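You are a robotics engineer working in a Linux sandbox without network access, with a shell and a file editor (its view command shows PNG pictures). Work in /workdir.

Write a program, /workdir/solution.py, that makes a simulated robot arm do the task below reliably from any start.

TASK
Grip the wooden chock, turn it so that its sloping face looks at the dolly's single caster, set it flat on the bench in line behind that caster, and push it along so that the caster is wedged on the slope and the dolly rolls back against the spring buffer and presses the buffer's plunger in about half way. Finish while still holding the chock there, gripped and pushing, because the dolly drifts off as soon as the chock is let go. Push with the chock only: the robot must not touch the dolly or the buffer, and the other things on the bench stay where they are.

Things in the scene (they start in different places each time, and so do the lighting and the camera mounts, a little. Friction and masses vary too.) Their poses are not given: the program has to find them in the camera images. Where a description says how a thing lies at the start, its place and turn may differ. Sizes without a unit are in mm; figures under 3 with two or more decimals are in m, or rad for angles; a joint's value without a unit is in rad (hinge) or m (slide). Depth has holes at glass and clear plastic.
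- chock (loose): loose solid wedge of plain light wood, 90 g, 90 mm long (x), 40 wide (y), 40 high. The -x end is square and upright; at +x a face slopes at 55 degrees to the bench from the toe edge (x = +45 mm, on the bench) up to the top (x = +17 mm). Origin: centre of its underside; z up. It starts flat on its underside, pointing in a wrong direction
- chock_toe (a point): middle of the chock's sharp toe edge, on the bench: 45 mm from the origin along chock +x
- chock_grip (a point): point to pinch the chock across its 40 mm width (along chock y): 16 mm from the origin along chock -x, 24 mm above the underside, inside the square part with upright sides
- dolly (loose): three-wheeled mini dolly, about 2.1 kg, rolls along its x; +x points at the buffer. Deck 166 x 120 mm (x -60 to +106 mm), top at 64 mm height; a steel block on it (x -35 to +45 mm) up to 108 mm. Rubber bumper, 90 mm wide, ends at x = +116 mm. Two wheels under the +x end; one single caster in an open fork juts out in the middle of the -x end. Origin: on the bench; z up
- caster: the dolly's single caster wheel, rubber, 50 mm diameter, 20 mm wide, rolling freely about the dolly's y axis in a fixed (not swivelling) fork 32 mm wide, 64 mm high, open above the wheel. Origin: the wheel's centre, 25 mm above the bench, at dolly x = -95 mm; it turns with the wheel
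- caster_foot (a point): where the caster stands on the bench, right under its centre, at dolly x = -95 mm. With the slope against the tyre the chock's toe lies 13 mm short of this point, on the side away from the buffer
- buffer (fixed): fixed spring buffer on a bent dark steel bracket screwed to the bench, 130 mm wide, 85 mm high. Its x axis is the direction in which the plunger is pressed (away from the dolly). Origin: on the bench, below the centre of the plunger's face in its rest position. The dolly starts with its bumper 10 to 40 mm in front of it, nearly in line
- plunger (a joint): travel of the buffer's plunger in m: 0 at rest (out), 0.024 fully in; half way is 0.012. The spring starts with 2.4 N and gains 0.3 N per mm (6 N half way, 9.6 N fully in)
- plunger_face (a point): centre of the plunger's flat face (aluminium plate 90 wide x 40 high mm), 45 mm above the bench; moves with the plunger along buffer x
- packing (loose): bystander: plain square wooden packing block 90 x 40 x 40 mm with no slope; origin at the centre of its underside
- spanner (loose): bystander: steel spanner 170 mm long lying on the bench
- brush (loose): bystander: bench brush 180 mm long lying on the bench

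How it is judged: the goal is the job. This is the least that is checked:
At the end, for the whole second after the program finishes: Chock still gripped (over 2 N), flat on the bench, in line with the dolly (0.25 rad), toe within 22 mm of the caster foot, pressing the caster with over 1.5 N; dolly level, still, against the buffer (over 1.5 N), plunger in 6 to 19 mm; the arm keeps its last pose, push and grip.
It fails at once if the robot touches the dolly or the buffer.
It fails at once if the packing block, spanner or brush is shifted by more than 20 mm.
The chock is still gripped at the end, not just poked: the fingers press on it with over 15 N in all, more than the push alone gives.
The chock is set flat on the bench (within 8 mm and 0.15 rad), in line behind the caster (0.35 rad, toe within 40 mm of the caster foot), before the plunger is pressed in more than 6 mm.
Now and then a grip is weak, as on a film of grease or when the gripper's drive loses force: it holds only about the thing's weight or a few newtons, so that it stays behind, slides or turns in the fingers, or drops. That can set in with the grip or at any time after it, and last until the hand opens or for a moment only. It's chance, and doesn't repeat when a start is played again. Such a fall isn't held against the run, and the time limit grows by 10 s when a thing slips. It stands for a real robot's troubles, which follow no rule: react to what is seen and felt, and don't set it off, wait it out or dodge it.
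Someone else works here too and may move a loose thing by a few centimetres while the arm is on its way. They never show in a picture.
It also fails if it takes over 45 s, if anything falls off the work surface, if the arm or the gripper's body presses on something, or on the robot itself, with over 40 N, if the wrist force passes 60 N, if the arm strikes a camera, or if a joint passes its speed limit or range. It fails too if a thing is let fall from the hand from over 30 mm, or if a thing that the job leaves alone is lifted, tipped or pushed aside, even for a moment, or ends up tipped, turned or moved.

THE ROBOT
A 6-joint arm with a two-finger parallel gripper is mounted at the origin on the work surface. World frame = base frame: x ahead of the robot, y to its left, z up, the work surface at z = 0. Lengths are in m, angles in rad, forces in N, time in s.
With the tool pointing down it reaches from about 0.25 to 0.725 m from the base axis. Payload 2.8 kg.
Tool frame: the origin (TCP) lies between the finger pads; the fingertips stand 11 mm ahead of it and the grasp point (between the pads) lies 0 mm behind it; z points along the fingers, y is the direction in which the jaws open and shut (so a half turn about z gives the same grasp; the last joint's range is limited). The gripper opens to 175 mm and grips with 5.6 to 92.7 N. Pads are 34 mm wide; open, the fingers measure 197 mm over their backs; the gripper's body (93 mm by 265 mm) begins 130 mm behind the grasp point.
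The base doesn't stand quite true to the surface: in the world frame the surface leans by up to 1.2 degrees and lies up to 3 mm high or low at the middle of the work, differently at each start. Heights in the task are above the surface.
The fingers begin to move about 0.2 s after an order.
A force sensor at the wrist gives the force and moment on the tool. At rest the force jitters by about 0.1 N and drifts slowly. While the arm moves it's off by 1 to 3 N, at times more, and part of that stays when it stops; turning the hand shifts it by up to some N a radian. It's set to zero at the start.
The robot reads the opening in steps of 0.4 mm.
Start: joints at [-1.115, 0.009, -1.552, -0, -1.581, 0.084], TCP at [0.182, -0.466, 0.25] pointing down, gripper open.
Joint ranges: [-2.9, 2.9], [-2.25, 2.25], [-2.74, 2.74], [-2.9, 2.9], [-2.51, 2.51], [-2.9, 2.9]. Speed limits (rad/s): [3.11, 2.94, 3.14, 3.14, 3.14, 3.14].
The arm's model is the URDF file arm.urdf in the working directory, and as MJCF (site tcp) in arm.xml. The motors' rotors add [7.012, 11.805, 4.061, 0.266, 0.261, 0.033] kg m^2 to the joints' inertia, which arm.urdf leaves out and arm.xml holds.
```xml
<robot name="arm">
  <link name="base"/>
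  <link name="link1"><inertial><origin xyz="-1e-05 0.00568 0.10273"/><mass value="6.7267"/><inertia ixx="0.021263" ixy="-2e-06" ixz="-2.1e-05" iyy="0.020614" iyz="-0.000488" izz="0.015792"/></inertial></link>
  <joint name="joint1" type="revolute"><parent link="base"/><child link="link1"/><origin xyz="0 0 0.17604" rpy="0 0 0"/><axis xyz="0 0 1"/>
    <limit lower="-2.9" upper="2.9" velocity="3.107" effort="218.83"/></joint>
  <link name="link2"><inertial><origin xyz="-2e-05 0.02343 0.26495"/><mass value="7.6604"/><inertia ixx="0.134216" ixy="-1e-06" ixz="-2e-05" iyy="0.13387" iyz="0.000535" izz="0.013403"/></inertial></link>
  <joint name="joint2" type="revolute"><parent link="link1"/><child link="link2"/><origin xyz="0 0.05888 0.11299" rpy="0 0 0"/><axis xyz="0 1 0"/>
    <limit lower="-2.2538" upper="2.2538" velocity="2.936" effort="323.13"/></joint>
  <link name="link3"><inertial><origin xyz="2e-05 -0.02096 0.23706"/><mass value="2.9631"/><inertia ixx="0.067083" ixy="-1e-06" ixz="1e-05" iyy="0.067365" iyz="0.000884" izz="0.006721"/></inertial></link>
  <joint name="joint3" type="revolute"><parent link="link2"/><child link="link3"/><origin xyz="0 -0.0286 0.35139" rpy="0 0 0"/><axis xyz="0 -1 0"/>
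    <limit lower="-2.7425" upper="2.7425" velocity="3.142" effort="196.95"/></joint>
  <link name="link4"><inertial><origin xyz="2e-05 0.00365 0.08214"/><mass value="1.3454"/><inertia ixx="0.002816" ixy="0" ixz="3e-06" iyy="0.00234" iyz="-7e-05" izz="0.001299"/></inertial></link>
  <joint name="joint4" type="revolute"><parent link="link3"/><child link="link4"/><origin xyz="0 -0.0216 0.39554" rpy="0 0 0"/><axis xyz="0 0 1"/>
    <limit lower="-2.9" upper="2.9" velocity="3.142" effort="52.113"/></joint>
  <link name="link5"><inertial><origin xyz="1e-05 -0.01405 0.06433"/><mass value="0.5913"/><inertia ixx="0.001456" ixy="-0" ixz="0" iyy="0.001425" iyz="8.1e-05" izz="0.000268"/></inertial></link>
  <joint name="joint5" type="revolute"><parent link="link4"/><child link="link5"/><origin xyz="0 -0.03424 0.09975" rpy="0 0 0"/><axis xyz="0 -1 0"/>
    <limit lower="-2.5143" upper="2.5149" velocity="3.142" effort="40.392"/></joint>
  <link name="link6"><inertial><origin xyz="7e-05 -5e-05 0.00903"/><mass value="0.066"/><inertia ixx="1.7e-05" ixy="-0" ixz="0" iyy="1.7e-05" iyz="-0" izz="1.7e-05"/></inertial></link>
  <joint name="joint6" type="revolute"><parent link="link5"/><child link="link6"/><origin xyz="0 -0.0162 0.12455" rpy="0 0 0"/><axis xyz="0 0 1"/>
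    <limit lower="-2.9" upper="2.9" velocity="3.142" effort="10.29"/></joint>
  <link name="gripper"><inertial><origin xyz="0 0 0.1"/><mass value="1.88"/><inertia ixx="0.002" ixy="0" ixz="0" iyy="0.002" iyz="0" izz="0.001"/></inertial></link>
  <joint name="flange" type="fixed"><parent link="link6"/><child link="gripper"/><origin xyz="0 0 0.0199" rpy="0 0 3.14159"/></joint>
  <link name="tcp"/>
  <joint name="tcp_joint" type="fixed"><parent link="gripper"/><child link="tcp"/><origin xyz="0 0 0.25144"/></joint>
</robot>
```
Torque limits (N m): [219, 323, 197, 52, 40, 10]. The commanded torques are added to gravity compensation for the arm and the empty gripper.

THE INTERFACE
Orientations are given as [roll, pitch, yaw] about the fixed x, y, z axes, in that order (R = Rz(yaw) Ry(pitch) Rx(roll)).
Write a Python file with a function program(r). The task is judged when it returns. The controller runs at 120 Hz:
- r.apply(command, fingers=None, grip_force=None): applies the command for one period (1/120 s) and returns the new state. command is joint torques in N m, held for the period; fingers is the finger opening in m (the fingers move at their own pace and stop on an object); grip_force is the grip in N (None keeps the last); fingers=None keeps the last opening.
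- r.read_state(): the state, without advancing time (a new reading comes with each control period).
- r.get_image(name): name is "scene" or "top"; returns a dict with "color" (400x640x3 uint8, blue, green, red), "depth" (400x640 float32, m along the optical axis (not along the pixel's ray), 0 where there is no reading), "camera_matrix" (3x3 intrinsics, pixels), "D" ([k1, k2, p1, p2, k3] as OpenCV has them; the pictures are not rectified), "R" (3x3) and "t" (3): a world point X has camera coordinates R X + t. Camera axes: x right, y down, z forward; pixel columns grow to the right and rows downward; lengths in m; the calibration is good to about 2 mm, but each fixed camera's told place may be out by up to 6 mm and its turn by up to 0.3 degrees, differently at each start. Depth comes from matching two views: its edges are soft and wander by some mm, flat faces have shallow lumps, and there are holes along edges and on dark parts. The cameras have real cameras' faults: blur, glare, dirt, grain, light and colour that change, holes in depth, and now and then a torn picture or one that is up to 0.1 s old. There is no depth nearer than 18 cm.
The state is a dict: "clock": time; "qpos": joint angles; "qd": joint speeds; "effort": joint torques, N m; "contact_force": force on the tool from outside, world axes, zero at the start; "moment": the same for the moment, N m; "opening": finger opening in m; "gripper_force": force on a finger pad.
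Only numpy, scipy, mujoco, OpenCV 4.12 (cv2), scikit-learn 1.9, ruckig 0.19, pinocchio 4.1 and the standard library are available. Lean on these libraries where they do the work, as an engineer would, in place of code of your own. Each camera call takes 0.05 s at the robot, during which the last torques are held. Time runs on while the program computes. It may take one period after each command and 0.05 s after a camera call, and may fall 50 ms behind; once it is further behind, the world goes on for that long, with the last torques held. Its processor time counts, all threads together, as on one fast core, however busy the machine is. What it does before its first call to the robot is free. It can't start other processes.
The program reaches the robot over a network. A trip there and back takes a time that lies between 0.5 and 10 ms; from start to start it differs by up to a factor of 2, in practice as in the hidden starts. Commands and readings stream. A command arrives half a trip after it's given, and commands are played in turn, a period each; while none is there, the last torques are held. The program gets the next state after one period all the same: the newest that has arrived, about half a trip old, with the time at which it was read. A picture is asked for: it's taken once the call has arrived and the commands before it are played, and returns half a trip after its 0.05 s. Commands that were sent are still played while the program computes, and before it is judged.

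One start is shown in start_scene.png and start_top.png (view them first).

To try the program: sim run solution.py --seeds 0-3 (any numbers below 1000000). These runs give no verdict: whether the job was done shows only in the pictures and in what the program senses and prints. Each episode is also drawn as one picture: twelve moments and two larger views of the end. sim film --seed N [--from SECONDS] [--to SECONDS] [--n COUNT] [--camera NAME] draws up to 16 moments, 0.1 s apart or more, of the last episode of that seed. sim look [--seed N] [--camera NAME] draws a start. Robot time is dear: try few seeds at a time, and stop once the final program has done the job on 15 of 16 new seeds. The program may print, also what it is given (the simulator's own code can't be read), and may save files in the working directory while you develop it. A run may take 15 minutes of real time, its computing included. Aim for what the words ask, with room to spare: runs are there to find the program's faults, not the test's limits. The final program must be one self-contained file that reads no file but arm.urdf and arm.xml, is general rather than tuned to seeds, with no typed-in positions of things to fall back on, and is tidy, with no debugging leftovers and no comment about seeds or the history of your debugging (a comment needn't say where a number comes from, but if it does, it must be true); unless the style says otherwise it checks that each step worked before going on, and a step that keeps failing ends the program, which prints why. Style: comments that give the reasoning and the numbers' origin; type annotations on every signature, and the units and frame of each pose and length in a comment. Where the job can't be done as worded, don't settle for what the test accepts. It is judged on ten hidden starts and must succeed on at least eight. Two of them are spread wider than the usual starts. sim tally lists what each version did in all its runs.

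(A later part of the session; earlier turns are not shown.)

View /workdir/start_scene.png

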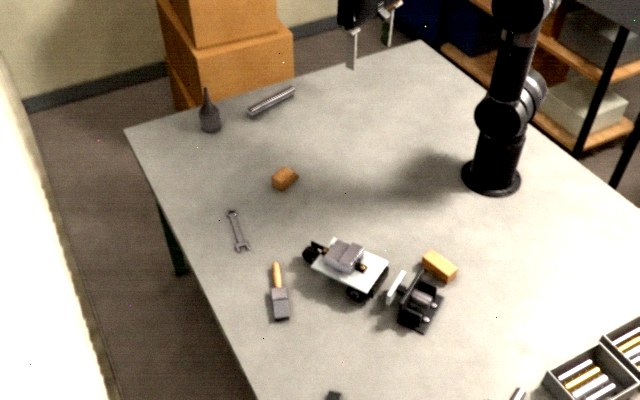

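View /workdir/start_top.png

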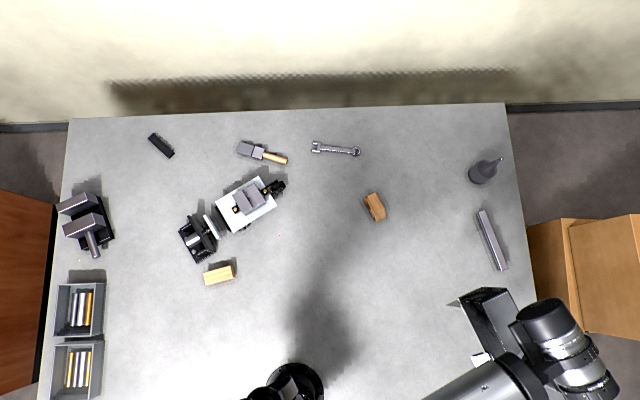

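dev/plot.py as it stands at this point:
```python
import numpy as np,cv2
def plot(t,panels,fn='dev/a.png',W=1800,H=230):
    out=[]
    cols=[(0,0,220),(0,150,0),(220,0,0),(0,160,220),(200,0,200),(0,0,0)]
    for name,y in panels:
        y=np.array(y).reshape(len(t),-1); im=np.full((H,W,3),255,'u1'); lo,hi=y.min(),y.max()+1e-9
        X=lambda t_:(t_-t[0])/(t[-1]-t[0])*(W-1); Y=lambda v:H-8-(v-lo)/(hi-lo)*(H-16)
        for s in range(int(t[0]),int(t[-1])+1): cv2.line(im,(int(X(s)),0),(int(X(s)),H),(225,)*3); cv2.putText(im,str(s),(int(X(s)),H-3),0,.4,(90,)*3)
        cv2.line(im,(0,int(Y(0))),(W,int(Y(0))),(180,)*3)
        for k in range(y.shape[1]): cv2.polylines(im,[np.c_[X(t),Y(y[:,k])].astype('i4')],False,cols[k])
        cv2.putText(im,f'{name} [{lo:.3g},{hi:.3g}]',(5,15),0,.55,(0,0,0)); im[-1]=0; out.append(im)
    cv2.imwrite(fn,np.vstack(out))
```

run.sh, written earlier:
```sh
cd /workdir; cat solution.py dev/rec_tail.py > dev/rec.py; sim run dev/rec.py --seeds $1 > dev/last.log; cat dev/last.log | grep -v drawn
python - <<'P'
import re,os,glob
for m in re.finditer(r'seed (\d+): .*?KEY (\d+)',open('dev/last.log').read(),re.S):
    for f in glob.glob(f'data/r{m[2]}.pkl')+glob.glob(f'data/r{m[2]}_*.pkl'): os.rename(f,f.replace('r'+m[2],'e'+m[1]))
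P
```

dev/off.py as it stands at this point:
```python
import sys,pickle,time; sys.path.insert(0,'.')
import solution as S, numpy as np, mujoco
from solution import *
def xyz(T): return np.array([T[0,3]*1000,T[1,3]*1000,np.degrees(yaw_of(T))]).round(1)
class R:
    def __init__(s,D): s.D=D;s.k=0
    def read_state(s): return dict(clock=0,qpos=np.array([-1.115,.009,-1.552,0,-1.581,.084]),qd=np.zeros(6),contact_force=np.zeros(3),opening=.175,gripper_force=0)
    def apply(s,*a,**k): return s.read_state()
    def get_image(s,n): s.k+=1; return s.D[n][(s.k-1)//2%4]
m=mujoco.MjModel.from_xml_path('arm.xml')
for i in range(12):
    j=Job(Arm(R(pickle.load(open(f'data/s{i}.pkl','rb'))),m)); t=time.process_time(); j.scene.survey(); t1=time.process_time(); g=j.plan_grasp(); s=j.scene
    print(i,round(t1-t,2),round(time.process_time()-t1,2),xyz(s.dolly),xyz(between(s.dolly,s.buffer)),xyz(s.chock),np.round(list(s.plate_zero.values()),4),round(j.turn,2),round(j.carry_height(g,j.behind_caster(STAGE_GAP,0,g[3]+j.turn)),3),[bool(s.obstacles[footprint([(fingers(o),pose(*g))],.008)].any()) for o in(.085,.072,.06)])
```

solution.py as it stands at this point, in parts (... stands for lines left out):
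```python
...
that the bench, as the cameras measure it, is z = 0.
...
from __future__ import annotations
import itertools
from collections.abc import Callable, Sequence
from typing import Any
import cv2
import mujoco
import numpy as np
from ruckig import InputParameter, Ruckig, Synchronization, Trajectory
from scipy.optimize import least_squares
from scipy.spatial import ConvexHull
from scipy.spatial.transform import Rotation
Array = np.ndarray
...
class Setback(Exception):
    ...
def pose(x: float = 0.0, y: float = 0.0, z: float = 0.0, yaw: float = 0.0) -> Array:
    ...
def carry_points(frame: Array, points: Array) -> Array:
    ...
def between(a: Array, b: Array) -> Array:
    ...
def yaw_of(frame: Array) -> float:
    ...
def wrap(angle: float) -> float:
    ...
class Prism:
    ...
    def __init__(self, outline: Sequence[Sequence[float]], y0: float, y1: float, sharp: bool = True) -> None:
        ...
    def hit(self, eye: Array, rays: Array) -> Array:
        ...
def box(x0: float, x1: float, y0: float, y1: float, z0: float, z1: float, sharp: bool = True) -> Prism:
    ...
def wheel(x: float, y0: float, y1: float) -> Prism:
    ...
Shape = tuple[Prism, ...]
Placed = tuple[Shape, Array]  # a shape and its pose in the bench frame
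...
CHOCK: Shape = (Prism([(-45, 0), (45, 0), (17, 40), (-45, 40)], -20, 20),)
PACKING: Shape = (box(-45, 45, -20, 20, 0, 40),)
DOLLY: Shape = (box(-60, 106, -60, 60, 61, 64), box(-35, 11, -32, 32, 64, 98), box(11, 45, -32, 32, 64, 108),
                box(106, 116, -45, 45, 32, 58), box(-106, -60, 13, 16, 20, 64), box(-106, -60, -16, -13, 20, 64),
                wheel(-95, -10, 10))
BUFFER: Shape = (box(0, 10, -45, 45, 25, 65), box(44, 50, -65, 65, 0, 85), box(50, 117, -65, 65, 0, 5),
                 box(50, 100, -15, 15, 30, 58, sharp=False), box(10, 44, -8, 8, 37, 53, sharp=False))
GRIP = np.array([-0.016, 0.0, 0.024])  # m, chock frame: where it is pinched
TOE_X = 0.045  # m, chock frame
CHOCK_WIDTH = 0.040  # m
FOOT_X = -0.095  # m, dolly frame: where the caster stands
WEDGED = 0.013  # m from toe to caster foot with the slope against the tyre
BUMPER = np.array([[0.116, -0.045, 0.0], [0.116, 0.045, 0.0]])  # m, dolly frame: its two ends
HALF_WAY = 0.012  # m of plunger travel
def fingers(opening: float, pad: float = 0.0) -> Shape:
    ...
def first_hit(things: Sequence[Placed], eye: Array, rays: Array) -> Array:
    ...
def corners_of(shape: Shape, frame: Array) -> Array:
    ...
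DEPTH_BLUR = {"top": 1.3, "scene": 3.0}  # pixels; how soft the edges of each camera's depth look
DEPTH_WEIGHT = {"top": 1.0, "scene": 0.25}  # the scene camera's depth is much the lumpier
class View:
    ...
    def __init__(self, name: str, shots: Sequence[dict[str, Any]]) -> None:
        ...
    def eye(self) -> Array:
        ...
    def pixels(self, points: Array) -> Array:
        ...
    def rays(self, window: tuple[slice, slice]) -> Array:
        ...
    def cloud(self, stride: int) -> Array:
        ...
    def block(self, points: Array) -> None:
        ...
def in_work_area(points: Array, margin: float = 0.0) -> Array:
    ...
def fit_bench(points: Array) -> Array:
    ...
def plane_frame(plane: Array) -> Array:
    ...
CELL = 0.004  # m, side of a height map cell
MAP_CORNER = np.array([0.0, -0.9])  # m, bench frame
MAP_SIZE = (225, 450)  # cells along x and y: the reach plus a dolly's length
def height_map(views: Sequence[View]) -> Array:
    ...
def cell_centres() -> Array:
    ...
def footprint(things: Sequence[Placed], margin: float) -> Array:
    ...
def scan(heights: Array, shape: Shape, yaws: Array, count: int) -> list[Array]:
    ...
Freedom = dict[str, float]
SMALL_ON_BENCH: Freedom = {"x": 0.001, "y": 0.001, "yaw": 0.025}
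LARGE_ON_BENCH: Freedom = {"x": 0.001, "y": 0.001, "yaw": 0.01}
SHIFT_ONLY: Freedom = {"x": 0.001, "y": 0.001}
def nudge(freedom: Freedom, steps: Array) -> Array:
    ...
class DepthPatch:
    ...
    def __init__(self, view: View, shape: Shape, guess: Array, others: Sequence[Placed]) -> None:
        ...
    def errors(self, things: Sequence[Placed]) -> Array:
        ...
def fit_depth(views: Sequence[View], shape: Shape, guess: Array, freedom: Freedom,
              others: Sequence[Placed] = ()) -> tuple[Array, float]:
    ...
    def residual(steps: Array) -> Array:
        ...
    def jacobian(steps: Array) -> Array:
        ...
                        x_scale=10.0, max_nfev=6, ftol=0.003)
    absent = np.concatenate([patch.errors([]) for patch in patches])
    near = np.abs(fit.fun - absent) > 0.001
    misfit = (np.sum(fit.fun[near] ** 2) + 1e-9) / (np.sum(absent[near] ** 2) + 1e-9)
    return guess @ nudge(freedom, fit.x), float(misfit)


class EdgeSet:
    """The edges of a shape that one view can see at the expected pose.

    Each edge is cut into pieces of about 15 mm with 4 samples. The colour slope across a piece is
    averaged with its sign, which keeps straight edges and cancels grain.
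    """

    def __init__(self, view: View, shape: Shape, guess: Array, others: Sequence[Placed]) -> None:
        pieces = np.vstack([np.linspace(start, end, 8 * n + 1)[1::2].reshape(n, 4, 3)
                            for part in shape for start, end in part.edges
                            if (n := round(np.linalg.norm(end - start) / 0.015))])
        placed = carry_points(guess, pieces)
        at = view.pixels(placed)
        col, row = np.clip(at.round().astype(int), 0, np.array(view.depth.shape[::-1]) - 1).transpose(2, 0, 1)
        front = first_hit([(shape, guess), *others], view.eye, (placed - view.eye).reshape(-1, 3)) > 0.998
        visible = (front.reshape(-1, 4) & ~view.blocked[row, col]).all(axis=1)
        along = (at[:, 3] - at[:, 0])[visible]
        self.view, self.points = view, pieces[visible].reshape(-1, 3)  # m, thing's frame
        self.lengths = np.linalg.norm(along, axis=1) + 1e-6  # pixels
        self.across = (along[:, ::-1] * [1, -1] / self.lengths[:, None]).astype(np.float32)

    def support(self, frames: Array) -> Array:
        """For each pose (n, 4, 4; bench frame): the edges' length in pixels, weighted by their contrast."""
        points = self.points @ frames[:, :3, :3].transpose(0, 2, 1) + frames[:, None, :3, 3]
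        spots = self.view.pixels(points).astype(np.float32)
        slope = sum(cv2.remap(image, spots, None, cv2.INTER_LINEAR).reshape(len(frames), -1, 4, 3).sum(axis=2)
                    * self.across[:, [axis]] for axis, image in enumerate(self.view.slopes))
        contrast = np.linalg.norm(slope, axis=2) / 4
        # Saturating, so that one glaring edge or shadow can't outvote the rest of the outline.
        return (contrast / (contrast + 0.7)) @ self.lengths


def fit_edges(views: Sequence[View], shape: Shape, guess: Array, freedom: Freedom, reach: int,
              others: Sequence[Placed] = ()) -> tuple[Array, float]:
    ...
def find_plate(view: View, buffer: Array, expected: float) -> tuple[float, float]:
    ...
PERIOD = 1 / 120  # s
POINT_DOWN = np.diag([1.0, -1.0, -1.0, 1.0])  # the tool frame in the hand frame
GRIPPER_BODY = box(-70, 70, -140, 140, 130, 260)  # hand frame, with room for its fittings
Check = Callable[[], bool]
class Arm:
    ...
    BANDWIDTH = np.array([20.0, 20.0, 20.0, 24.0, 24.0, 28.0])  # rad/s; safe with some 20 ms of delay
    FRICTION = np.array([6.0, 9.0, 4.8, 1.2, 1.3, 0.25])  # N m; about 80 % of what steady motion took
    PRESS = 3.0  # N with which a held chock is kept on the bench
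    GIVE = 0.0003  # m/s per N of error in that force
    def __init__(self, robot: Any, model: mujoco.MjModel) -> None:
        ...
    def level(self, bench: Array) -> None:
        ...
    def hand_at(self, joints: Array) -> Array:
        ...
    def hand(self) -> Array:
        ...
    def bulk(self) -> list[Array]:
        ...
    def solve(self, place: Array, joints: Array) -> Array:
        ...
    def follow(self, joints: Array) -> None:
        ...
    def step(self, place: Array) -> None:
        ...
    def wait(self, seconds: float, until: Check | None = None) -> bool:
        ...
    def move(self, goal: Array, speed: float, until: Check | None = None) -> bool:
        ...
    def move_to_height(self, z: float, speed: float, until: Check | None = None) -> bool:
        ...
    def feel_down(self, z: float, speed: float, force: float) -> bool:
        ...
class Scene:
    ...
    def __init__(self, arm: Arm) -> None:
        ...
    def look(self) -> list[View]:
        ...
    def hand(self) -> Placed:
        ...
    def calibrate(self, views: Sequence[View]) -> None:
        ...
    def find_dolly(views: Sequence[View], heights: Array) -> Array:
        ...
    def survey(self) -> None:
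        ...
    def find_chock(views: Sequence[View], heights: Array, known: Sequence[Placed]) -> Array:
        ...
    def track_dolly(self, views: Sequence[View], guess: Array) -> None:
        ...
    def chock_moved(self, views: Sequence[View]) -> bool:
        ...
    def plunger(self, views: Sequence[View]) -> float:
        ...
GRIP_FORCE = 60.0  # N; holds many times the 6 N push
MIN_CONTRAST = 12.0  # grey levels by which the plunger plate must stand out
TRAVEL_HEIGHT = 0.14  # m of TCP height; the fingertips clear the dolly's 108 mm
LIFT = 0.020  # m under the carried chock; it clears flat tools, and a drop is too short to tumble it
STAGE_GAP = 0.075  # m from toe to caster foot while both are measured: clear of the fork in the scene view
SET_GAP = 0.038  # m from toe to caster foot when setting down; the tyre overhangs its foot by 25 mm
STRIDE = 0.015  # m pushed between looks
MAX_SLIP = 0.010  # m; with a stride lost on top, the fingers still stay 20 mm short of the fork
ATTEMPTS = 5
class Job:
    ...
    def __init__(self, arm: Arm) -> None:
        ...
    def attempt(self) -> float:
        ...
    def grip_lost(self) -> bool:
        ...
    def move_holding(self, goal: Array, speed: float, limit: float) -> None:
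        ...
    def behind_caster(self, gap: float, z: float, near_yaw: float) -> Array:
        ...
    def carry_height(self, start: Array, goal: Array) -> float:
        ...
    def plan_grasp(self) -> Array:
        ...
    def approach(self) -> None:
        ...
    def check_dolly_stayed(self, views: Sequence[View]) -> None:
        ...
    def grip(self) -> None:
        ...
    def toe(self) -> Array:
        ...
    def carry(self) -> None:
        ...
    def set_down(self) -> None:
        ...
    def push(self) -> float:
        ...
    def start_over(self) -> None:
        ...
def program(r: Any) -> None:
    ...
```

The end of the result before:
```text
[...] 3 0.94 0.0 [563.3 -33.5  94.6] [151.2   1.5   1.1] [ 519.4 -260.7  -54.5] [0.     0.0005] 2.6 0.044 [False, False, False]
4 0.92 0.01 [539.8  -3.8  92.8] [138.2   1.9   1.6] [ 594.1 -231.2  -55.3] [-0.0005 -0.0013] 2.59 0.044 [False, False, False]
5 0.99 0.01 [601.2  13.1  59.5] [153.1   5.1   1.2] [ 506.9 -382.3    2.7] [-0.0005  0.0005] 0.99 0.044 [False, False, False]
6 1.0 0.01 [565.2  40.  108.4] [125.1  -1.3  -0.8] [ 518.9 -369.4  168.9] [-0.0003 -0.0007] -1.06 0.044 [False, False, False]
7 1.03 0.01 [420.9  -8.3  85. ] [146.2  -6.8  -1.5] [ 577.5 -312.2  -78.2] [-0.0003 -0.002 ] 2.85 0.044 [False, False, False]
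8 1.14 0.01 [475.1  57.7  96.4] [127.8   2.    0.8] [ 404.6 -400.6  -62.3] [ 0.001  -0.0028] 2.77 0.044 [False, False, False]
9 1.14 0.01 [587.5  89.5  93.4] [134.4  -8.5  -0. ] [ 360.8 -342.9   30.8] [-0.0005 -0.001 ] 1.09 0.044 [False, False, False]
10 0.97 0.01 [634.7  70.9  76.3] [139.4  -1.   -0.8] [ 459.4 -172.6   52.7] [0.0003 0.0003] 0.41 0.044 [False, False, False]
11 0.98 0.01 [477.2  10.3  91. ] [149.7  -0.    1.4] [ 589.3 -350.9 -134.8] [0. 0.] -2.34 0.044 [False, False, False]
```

```bash
cd /workdir; bash dev/run.sh 3-6
```

```text
seed 3: ran (25.91 s, 2.65 s of it while the program computed)
  peaks (forces smoothed over 0.04 s; joint_speed as a share of its limit): {'wrist_N': 12.82, 'joint_speed': 0.52}; upsets: ['chock was moved 25 mm at 2.2 s']
  printed:
       chock depth (-19.9,2.4,-0.0) 0.22
       chock edges reach 10 (-11.9,4.0,8.7) 0.54
       chock edges reach 10 (-3.7,1.1,-1.3) 0.67
    Attempt 1, at 3.6 s: the chock has been moved.
       chock depth (2.5,1.4,-0.0) 0.44
       chock edges reach 10 (1.2,0.8,-1.1) 0.65
       chock edges reach 10 (-1.2,0.0,-1.0) 0.65
       chock edges reach 16 (-6.0,-0.0,0.0) 0.67
       t=19.6 plunger -23.4 dolly -23.4 [(-0.5, 72), (-0.7, 70)] toe [-16.6   0.4   0.7] F [-0.1  0.4  3.7] z 24.8 dyaw -1.8
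       t=20.9 plunger -7.5 dolly -7.5 [(0.3, 83), (0.5, 75)] toe [-16.1   0.4   0.7] F [-1.4  0.5  3.2] z 24.7 dyaw -1.6
       t=22.2 plunger 4.1 dolly 4.1 [(4.3, 111), (4.6, 68)] toe [-13.9  -1.4   0.8] F [-6.4  0.2  2.5] z 24.9 dyaw -1.5
       t=23.2 plunger 11.9 dolly 14.9 [(11.9, 115), (11.9, 72)] toe [-17.4  -0.3   0.9] F [-10.4  -2.2   3.4] z 25.0 dyaw -1.1
       t=24.1 plunger 11.9 dolly 14.8 [(12.0, 115), (11.8, 70)] toe [-17.3  -0.2   0.9] F [-10.4  -2.2   3.5] z 25.0 dyaw -1.1
    Done at 24.1 s: holding the plunger 11.9 mm in.
    KEY 97938 zero {'top': 0.5, 'scene': 0.3}
seed 4: ran (18.97 s, 1.66 s of it while the program computed)
  peaks (forces smoothed over 0.04 s; joint_speed as a share of its limit): {'wrist_N': 12.06, 'joint_speed': 0.53}
  printed:
       chock depth (-3.4,2.8,-0.0) 0.14
       chock edges reach 10 (1.2,4.0,0.4) 0.6
       chock edges reach 10 (4.3,1.7,0.4) 0.61
       chock edges reach 16 (-4.0,1.7,-0.0) 0.6
       t=14.1 plunger -7.5 dolly -7.5 [(0.3, 125), (0.5, 101)] toe [-18.3   0.3   0.1] F [-0.  -0.4  4.4] z 24.2 dyaw -2.2
       t=15.4 plunger 6.5 dolly 5.3 [(6.3, 137), (6.8, 93)] toe [-16.7   0.    0.2] F [-8.5 -0.5  3. ] z 24.3 dyaw -2.2
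       t=16.3 plunger 12.1 dolly 13.6 [(12.1, 146), (12.1, 94)] toe [-19.1   0.6   0.2] F [-10.   -1.5   3.3] z 24.3 dyaw -2.2
       t=17.2 plunger 12.0 dolly 13.7 [(11.9, 144), (12.2, 93)] toe [-19.4   0.9   0.2] F [-9.9 -1.4  3.3] z 24.3 dyaw -2.0
    Done at 17.2 s: holding the plunger 12.0 mm in.
    KEY 143029 zero {'top': -1.3, 'scene': -2.0}
seed 5: ran (39.82 s, 4.62 s of it while the program computed)
  peaks (forces smoothed over 0.04 s; joint_speed as a share of its limit): {'wrist_N': 11.12, 'joint_speed': 0.76}
  printed:
       chock depth (0.0,-3.7,-0.0) 0.09
       chock edges reach 10 (2.5,-2.3,1.1) 0.54
       chock edges reach 10 (1.5,0.8,-0.0) 0.54
    Attempt 1, at 6.4 s: the grip gave way.
       chock depth (4.2,-2.8,0.0) 0.08
       chock edges reach 10 (1.7,-2.3,-1.6) 0.54
       chock edges reach 10 (-2.8,0.0,-1.1) 0.54
    Attempt 2, at 17.2 s: the dolly is not where it was.
       chock depth (-3.4,-1.6,0.0) 0.05
       chock edges reach 10 (-2.5,-1.1,1.6) 0.58
       chock edges reach 10 (0.3,0.5,1.6) 0.58
    Attempt 3, at 24.9 s: the dolly is not where it was.
       chock depth (-1.2,-0.4,-0.0) 0.07
       chock edges reach 10 (-2.8,-0.8,0.7) 0.58
       chock edges reach 10 (-1.7,-0.5,0.7) 0.58
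    Attempt 4, at 30.5 s: the dolly is not where it was.
       chock depth (-1.8,-2.0,0.0) 0.05
       chock edges reach 10 (-2.8,-1.1,1.1) 0.6
       chock edges reach 10 (-1.2,0.8,1.1) 0.6
    Attempt 5, at 36.0 s: the dolly is not where it was.
    Giving up: 5 attempts failed, for the reasons above.
    KEY 45174 zero {'top': -0.5, 'scene': -0.7}
seed 6: ran (30.88 s, 4.42 s of it while the program computed)
  peaks (forces smoothed over 0.04 s; joint_speed as a share of its limit): {'wrist_N': 3.76, 'joint_speed': 0.24}
  printed:
       chock depth (4.5,-1.0,-0.0) 0.44
       chock edges reach 10 (-5.5,-8.3,1.6) 0.66
       chock edges reach 10 (-9.7,-7.2,1.3) 0.66
    Attempt 1, at 3.7 s: the chock has been moved.
       chock depth (0.4,-0.0,-0.0) 0.38
       chock edges reach 10 (-6.0,-8.0,0.4) 0.65
       chock edges reach 10 (-6.3,-8.0,0.4) 0.65
    Attempt 2, at 9.5 s: the chock has been moved.
       chock depth (6.1,1.6,0.0) 0.33
       chock edges reach 10 (-5.7,-8.0,2.1) 0.67
       chock edges reach 10 (-6.8,-8.5,-1.3) 0.64
    Attempt 3, at 15.4 s: the chock has been moved.
       chock depth (4.1,2.7,0.0) 0.78
       chock edges reach 10 (-5.5,-8.3,1.7) 0.65
       chock edges reach 10 (-4.5,-9.5,-0.4) 0.62
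    Attempt 4, at 21.2 s: the chock has been moved.
       chock depth (3.5,-0.3,-0.0) 0.68
       chock edges reach 10 (-5.5,-8.3,0.4) 0.66
       chock edges reach 10 (-4.0,-6.8,-0.0) 0.63
    Attempt 5, at 27.1 s: the chock has been moved.
    Giving up: 5 attempts failed, for the reasons above.
    KEY 120331 zero {'top': -1.3, 'scene': -2.3}
4 run
```

```bash
cd /workdir; cat > dev/lib.py <<'E'
import sys,pickle,time; sys.path.insert(0,'.'); sys.path.insert(0,'dev')
from solution import *
import solution as S
from plot import plot
src=open('dev/t1.py').read(); exec(src[src.index('def xyz'):src.index('def load')])
SH=dict(chock=CHOCK,dolly=DOLLY,buffer=BUFFER,pack=PACKING)
def ep(s): return pickle.load(open(f'data/e{s}.pkl','rb'))
def lk(s,i,E):
    l=pickle.load(open(f'data/e{s}_{i}.pkl','rb'))
    V=[View(n,[x for m,x in l['shots'] if m==n]) for n in('top','scene')]
    for v in V:
        v.frame=E['cameras'][v.name]
        for p in l['bulk']: v.block(p)
    return V,l
def tile(ims,n,fn='dev/a.png'):
    ims=ims+[ims[0]*0]*(-len(ims)%n); cv2.imwrite(fn,np.vstack([np.hstack(ims[i:i+n]) for i in range(0,len(ims),n)]))
def hmap(v,centre,half,k,top=.12):
    w=np.s_[0:400,0:640]; h=v.eye[2]+v.rays(w)[...,2]*v.depth
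    im=cv2.applyColorMap(np.clip((h+.01)/(top+.01)*255,0,255).astype('u1'),cv2.COLORMAP_TURBO); im[v.depth==0]=255
    c=v.colour; v.colour=im; return c
def show(s,i,name,half=40,k=6,depth=False):
    E=ep(s);V,l=lk(s,i,E); c=[c for c in E['calls'] if c[0]==i and c[2]==name]; T=c[-1][4]; ims=[]
    for v in V:
        for d in ([0,1] if depth else [0]):
            if d: hmap(v,0,0,0,.12 if name=='dolly' else .06)
            im=draw(v,[(SH[name],T),(fingers(l['state']['opening']),l['hand'])],T[:3,3]+[0,0,.03],half,k); cv2.putText(im,f'{s}/{i} {c[-1][5]:.2f}',(5,20),0,.7,(0,255,0),2); ims.append(im)
    return ims
E
cat > dev/t6.py <<'E'
from lib import *
for s in (3,4,5,6):
    E=ep(s); print(s,[(c[0],c[1][0],round(c[5],2)) for c in E['calls'] if c[2]=='dolly'])
tile(show(6,1,'chock',depth=True)+show(5,4,'dolly',60,4,True)+show(5,6,'dolly',60,4,True)+[show(3,4,'chock')[1],show(4,2,'chock')[1]]+show(4,6,'dolly',60,4),4)
E=ep(4); log=E['log'];A=lambda k:np.array([l[k] for l in log]); t=A('clock')
plot(t,[('qerr mrad',(A('ref')-A('qd')/60-A('qpos'))*1e3),('trim123',A('trim')[:,:3]),('trim456',A('trim')[:,3:]),('F',A('contact_force')),('z',A('place')[:,2].clip(0,.026).clip(.022))],'dev/b.png')
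E
python dev/t6.py
```

View /workdir/dev/a.png

View /workdir/dev/b.png

```text
3 [(0, 'd', 0.01), (0, 'e', 0.72), (0, 'd', 0.01), (0, 'e', 0.72), (0, 'd', 0.02), (0, 'e', 0.59), (2, 'd', 0.01), (2, 'e', 0.65), (3, 'd', 0.04), (3, 'e', 0.65), (4, 'd', 0.01), (4, 'e', 0.66), (5, 'd', 0.01), (5, 'e', 0.65), (6, 'd', 0.01), (6, 'e', 0.66), (7, 'd', 0.01), (7, 'e', 0.63), (8, 'd', 0.03), (8, 'e', 0.62), (9, 'd', 0.03), (9, 'e', 0.62)]
4 [(0, 'd', 0.01), (0, 'e', 0.74), (0, 'd', 0.01), (0, 'e', 0.74), (0, 'd', 0.05), (0, 'e', 0.63), (1, 'd', 0.01), (1, 'e', 0.67), (2, 'd', 0.01), (2, 'e', 0.67), (3, 'd', 0.01), (3, 'e', 0.67), (4, 'd', 0.01), (4, 'e', 0.64), (5, 'd', 0.03), (5, 'e', 0.63), (6, 'd', 0.03), (6, 'e', 0.63)]
5 [(0, 'd', 0.01), (0, 'e', 0.61), (0, 'd', 0.01), (0, 'e', 0.61), (0, 'd', 0.01), (0, 'e', 0.63), (1, 'd', 0.01), (1, 'e', 0.62), (2, 'd', 0.01), (2, 'e', 0.61), (3, 'd', 0.01), (3, 'e', 0.62), (4, 'd', 0.53), (5, 'd', 0.01), (5, 'e', 0.61), (6, 'd', 0.62), (7, 'd', 0.01), (7, 'e', 0.61), (8, 'd', 0.61), (9, 'd', 0.01), (9, 'e', 0.61), (10, 'd', 0.62)]
6 [(0, 'd', 0.01), (0, 'e', 0.73), (0, 'd', 0.01), (0, 'e', 0.73), (0, 'd', 0.03), (0, 'e', 0.75), (2, 'd', 0.02), (2, 'e', 0.74), (4, 'd', 0.02), (4, 'e', 0.74), (6, 'd', 0.02), (6, 'e', 0.74), (8, 'd', 0.02), (8, 'e', 0.74)]
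```

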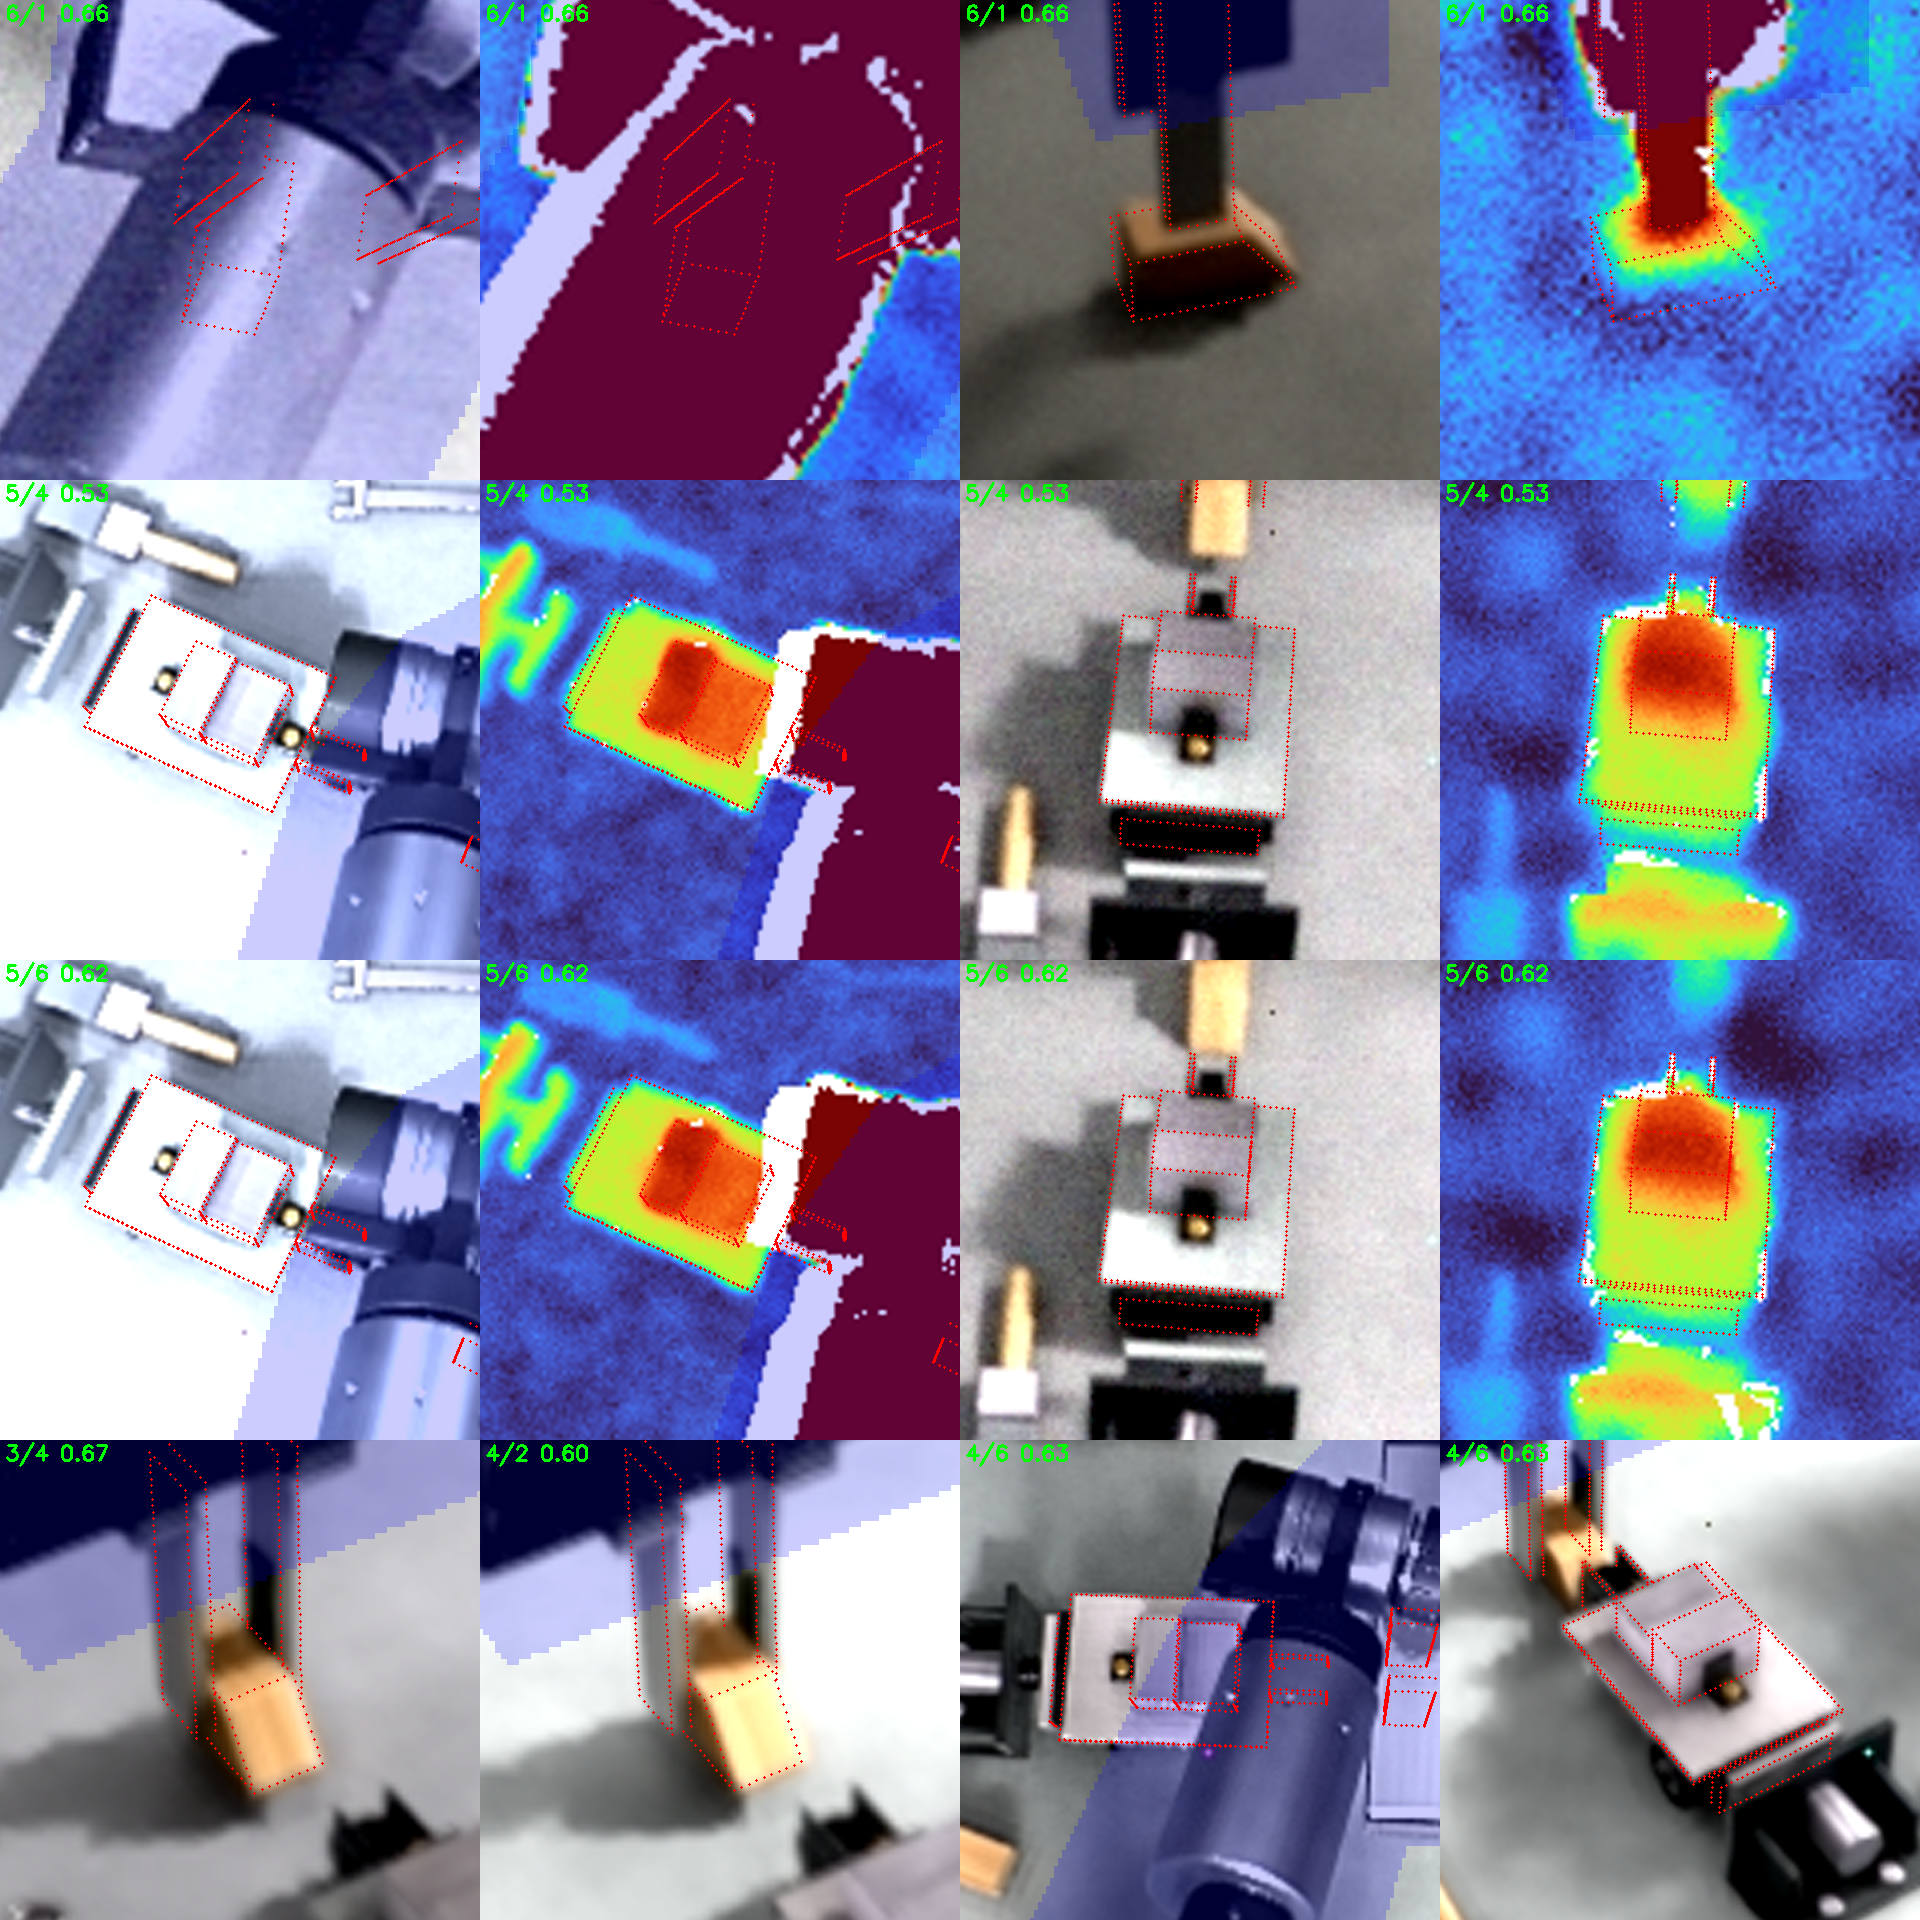

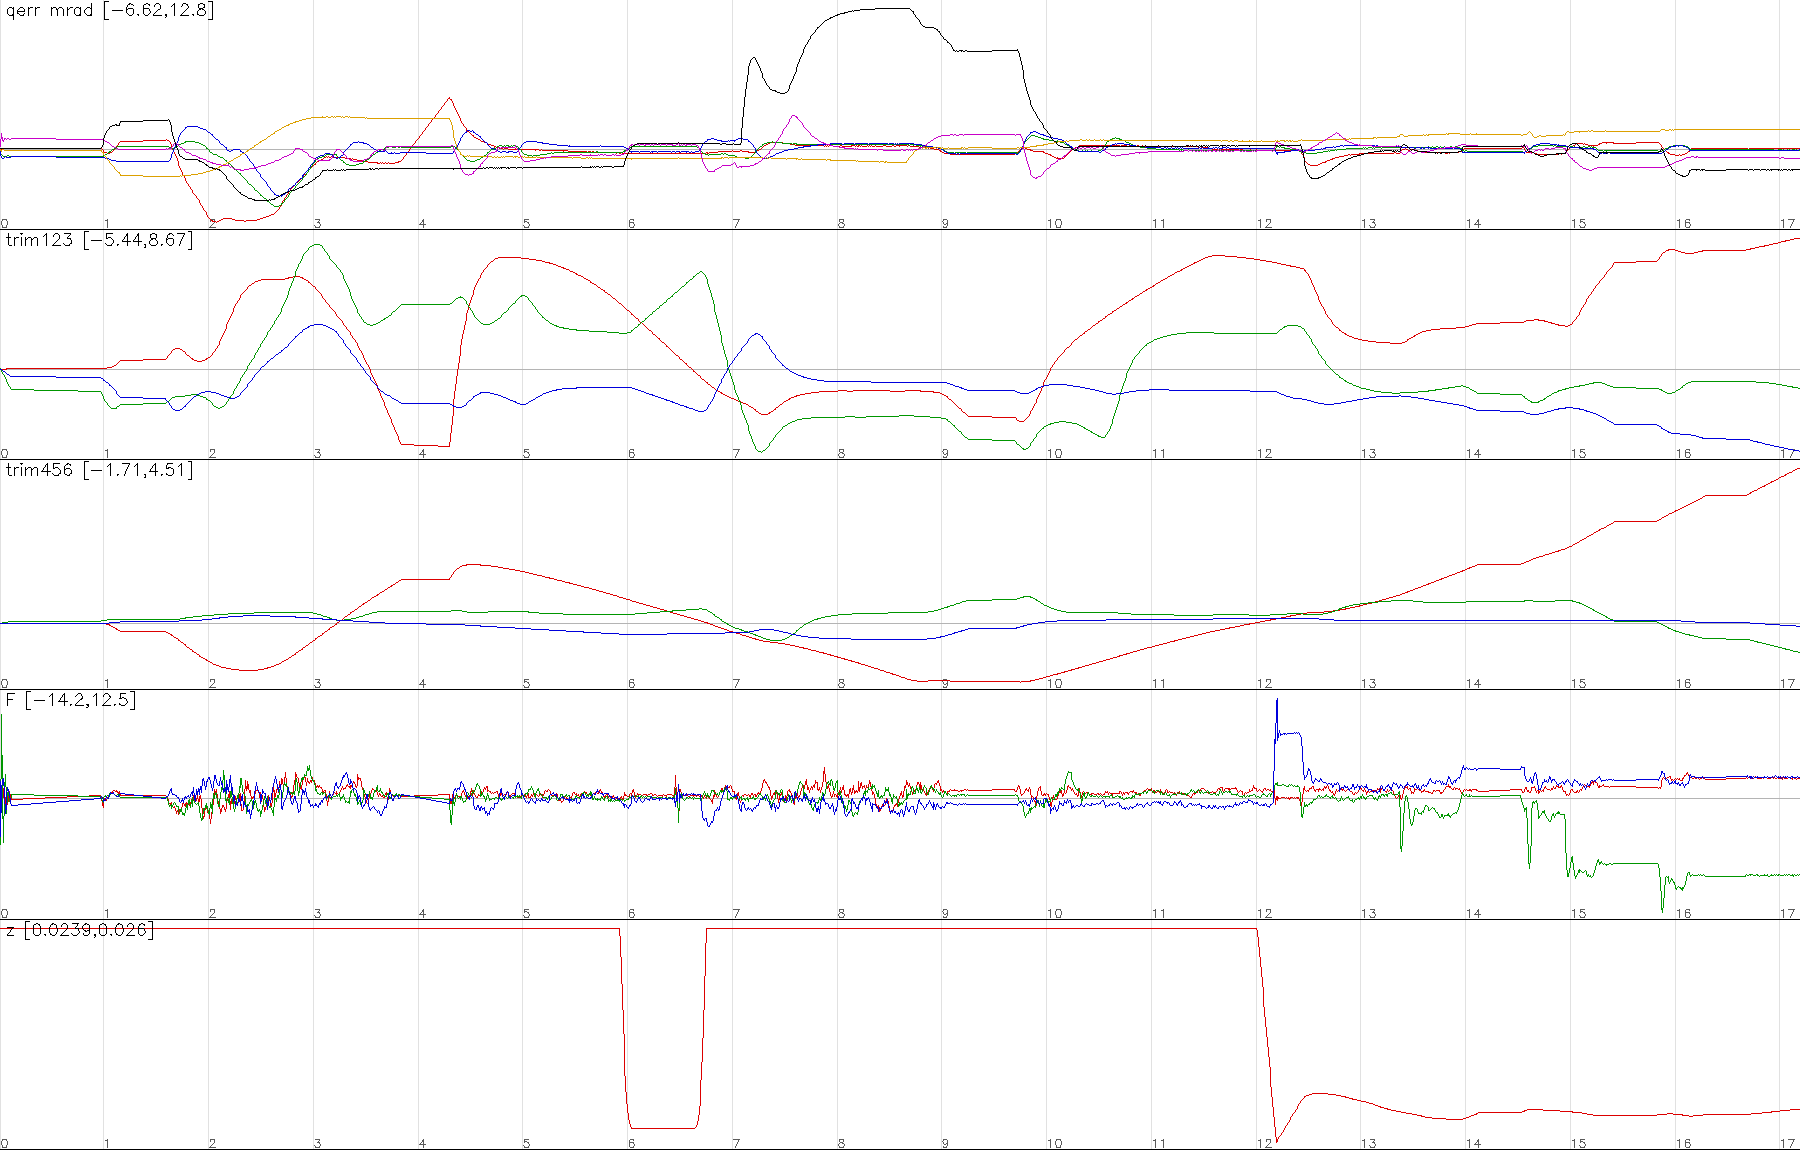

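```bash
cd /workdir; cat > dev/t7.py <<'E'
from lib import *
E=ep(5)
for l in E['log']:
    if 5.9<l['clock']<6.7: print(round(l['clock'],3),round(l['opening']*1000,1),round(l['gripper_force'],1),l['contact_force'].round(1),round(l['place'][2],4))
E
python dev/t7.py | awk 'NR%3==0'
python - <<'E'
s=open('solution.py').read()
s=s.replace('''        contrast = np.linalg.norm(slope, axis=2) / 4
''','''        contrast = np.linalg.norm(slope @ self.mix.T, axis=2) / 4
''').replace('''        self.lengths = np''','''        self.mix = WOOD_MIX if shape in (CHOCK, PACKING) else np.eye(3, dtype=np.float32)
        self.lengths = np''').replace('''class EdgeSet:''','''# Wood is told from the grey bench and from shadows by red minus blue, so for wooden things that
# (second row) counts for more than brightness (first row). Columns: blue, green, red.
WOOD_MIX = np.array([[0.2, 0.2, 0.2], [-2.0, 0.0, 2.0]], np.float32)


class EdgeSet:''')
open('solution.py','w').write(s)
E
cat > dev/t8.py <<'E'
from lib import *
src=open('dev/off.py').read(); exec(src[src.index('class R'):src.index('for i in')])
data=[]
for i in range(12):
    j=Job(Arm(R(pickle.load(open(f'data/s{i}.pkl','rb'))),m)); j.scene.survey(); data.append((j.scene.look(),j.scene.chock))
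hov=[]
for s,i,ref in((6,1,0),(6,3,2),(5,1,0),(5,3,2),(4,1,0),(3,3,2),(3,1,0)):
    E=ep(s);V,l=lk(s,i,E); c=[c for c in E['calls'] if c[0]==i and c[2]=='chock'][0][3]; hov.append((V,c,[(fingers(.085,.003),l['hand'])]))
for a,b in((.58,0),(.3,1),(.2,2),(.1,2),(.1,1),(0,1.5)):
    S.WOOD_MIX=np.array([[a]*3,[-b,0,b]],'f4'); print(a,b)
    e=[];mg=[];st=[]
    for V,c in data:
        f,s1=fit_edges(V[1:],CHOCK,c,SMALL_ON_BENCH,10); e.append(xyz(between(c,f))); st.append(s1)
        mg.append(fit_edges(V,CHOCK,c,SMALL_ON_BENCH,6)[1]-fit_edges(V,CHOCK,c@pose(-.014,yaw=np.pi),SMALL_ON_BENCH,6)[1])
    print('  err',np.abs(e).mean(0).round(1),np.abs(e).max(0),'str',np.min(st).round(2),'margin',np.round(mg,2))
    print('  ',[(*xyz(between(c,f)).tolist(),round(s,2)) for V,c,o in hov for f,s in [fit_edges(V,CHOCK,c,SMALL_ON_BENCH,10,o)]])
    print('  ',[(*xyz(between(c,f)).tolist()[:2],round(s,2)) for V,c,o in hov for f,s in [fit_edges(V,CHOCK,c,{'x':.0015,'y':.0015},36,o)]])
E
OMP_NUM_THREADS=1 python dev/t8.py
```

```text
5.925 84.8 0.0 [ 0.1 -0.5  0.1] 0.024
5.95 84.8 0.0 [ 0.1 -0.6  0.2] 0.024
5.975 84.8 0.0 [ 0.2 -0.6  0.2] 0.024
6.0 84.8 0.0 [ 0.1 -0.7  0.1] 0.024
6.025 82.1 0.0 [ 0.1 -0.5  0.2] 0.024
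6.05 78.2 0.0 [ 0.2 -0.7  0.1] 0.024
6.075 73.1 0.0 [ 0.2 -0.8  0.2] 0.024
6.1 67.6 0.0 [ 0.1 -0.4  0.1] 0.024
6.125 61.8 0.0 [ 0.1 -0.5  0.1] 0.024
6.15 55.5 0.0 [ 0.1 -0.5  0.2] 0.024
6.175 49.3 0.0 [ 0.2 -0.7  0.1] 0.024
6.2 43.0 0.0 [-0.5  3.2  0.4] 0.024
6.225 39.9 59.5 [ 0.8 -0.4 -0.4] 0.024
6.25 39.9 59.8 [ 0.5 -0.9 -0.6] 0.024
6.275 39.9 59.8 [-0.1 -0.4 -0.5] 0.024
6.3 39.9 59.8 [-0.1 -0.7 -0.4] 0.024
6.325 39.9 59.8 [-0.1 -0.5 -0.3] 0.024
6.35 39.9 59.8 [ 0.1 -0.8 -0.4] 0.024
6.375 39.9 59.8 [-0.  -0.6 -0.3] 0.024
6.4 39.9 59.8 [ 0.1 -0.6 -0.3] 0.024
6.425 39.9 33.8 [ 0.2 -0.7 -0.2] 0.0243
6.45 39.9 14.3 [ 0.4 -1.1  1.9] 0.0244
6.475 39.9 6.1 [-0.6 -0.1 -0.6] 0.0244
6.5 39.9 3.6 [ 0.5 -0.5  0.2] 0.0244
6.525 39.9 3.0 [ 0.3 -0.7  0.1] 0.0244
6.55 39.9 2.8 [ 0.2 -0.6  0.1] 0.0244
6.575 39.9 2.8 [ 0.3 -0.6  0.2] 0.0244
6.6 39.9 2.7 [ 0.3 -0.6  0. ] 0.0244
6.625 39.9 2.7 [ 0.3 -0.6  0.2] 0.0243
6.65 39.9 2.7 [ 0.5 -0.6  0.6] 0.0241
6.675 39.9 2.7 [ 0.5 -0.8 -0.1] 0.024
0.58 0
  err [2.3 2.4 2.1] [4.8 4.9 5.7] str 0.44 margin [0.1  0.15 0.1  0.11 0.09 0.13 0.1  0.15 0.1  0.11 0.13 0.07]
   [(-5.7, -8.5, 1.3, 0.65), (-6.3, -8.3, 1.1, 0.65), (3.1, -2.5, 1.1, 0.47), (0.9, -2.8, -1.1, 0.48), (1.5, 4.0, 1.0, 0.56), (0.3, 2.8, -2.4, 0.6), (-10.8, 6.8, 1.6, 0.49)]
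   [(-5.6, -10.2, 0.65), (-6.4, -9.4, 0.65), (3.0, -3.0, 0.47), (0.7, -3.0, 0.48), (0.6, 4.4, 0.55), (0.5, 3.8, 0.6), (-23.6, 40.2, 0.64)]
0.3 1
  err [2.  1.5 1.7] [4.  2.9 4.2] str 0.44 margin [0.1  0.12 0.09 0.12 0.11 0.12 0.1  0.14 0.1  0.1  0.11 0.06]
   [(-1.7, 0.8, -4.2, 0.54), (-3.2, -6.0, -2.4, 0.54), (2.8, -1.5, 1.6, 0.49), (1.7, -1.5, -1.1, 0.49), (1.3, 3.2, -0.0, 0.54), (1.7, -0.0, -1.1, 0.6), (-11.9, 2.3, 8.7, 0.48)]
   [(-4.4, -8.2, 0.55), (-5.5, -7.8, 0.54), (3.0, -1.2, 0.49), (1.8, -1.9, 0.49), (1.2, 3.7, 0.54), (2.2, -0.5, 0.6), (-22.8, 2.5, 0.61)]
0.2 2
  err [2.1 1.9 1.6] [4.  4.  3.6] str 0.54 margin [0.12 0.1  0.1  0.12 0.12 0.11 0.11 0.13 0.11 0.12 0.1  0.06]
   [(-1.5, 1.5, -4.0, 0.61), (-1.7, 2.0, -4.0, 0.6), (2.5, -0.9, 2.9, 0.58), (2.0, -2.0, 1.1, 0.57), (1.2, 2.3, -0.7, 0.62), (2.0, -0.9, -1.3, 0.69), (-11.9, 1.2, 9.2, 0.55)]
   [(-2.3, 0.0, 0.6), (-3.5, 0.8, 0.59), (2.2, -1.2, 0.58), (-3.4, -3.7, 0.57), (1.7, 2.5, 0.62), (3.0, -1.2, 0.69), (-22.4, 1.8, 0.7)]
0.1 2
  err [2.2 2.4 2.2] [4.5 8.  4.6] str 0.51 margin [0.11 0.09 0.1  0.12 0.12 0.11 0.1  0.12 0.11 0.12 0.1  0.05]
   [(-0.9, 1.6, -2.3, 0.58), (-1.7, 2.3, -2.9, 0.57), (2.3, -0.8, 4.4, 0.56), (-2.5, -2.5, 0.4, 0.55), (1.2, 2.0, -0.4, 0.6), (2.0, -1.2, -1.3, 0.68), (-11.9, 0.3, 8.2, 0.52)]
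   [(-1.8, 0.0, 0.58), (-3.0, 0.8, 0.57), (2.3, -0.8, 0.56), (-3.0, -3.5, 0.55), (1.6, 2.3, 0.6), (3.0, -1.4, 0.67), (-22.3, 1.3, 0.68)]
0.1 1
  err [2.1 1.8 1.5] [4.  3.7 3.6] str 0.38 margin [0.09 0.08 0.09 0.11 0.1  0.1  0.09 0.12 0.09 0.09 0.08 0.05]
   [(-1.5, 1.5, -4.0, 0.45), (-2.0, 2.5, -4.0, 0.44), (2.0, -0.8, 2.9, 0.42), (1.2, -2.0, 0.4, 0.42), (1.2, 2.0, -0.4, 0.46), (2.0, -1.2, -1.3, 0.53), (-11.9, 1.2, 2.9, 0.38)]
   [(-2.3, 0.0, 0.44), (-3.5, 0.8, 0.43), (2.3, -0.8, 0.42), (-3.0, -3.5, 0.42), (1.2, 2.5, 0.46), (2.5, -1.2, 0.53), (-22.4, 1.8, 0.54)]
0 1.5
  err [2.3 2.5 1.9] [5.2 8.  4.2] str 0.45 margin [0.1  0.07 0.1  0.12 0.12 0.1  0.1  0.12 0.1  0.11 0.09 0.05]
   [(-0.7, 1.9, -2.7, 0.51), (-0.8, 4.3, -5.7, 0.5), (2.3, -0.5, 4.4, 0.49), (-2.0, -1.7, 1.7, 0.49), (1.2, 1.7, -0.0, 0.53), (2.0, -1.5, -1.7, 0.61), (-11.9, -0.0, 8.2, 0.45)]
   [(-1.8, 0.0, 0.5), (-2.5, 0.6, 0.49), (2.3, 0.0, 0.49), (-3.0, -2.2, 0.48), (1.2, 1.8, 0.53), (2.6, -1.3, 0.6), (-22.3, 1.3, 0.61)]
```

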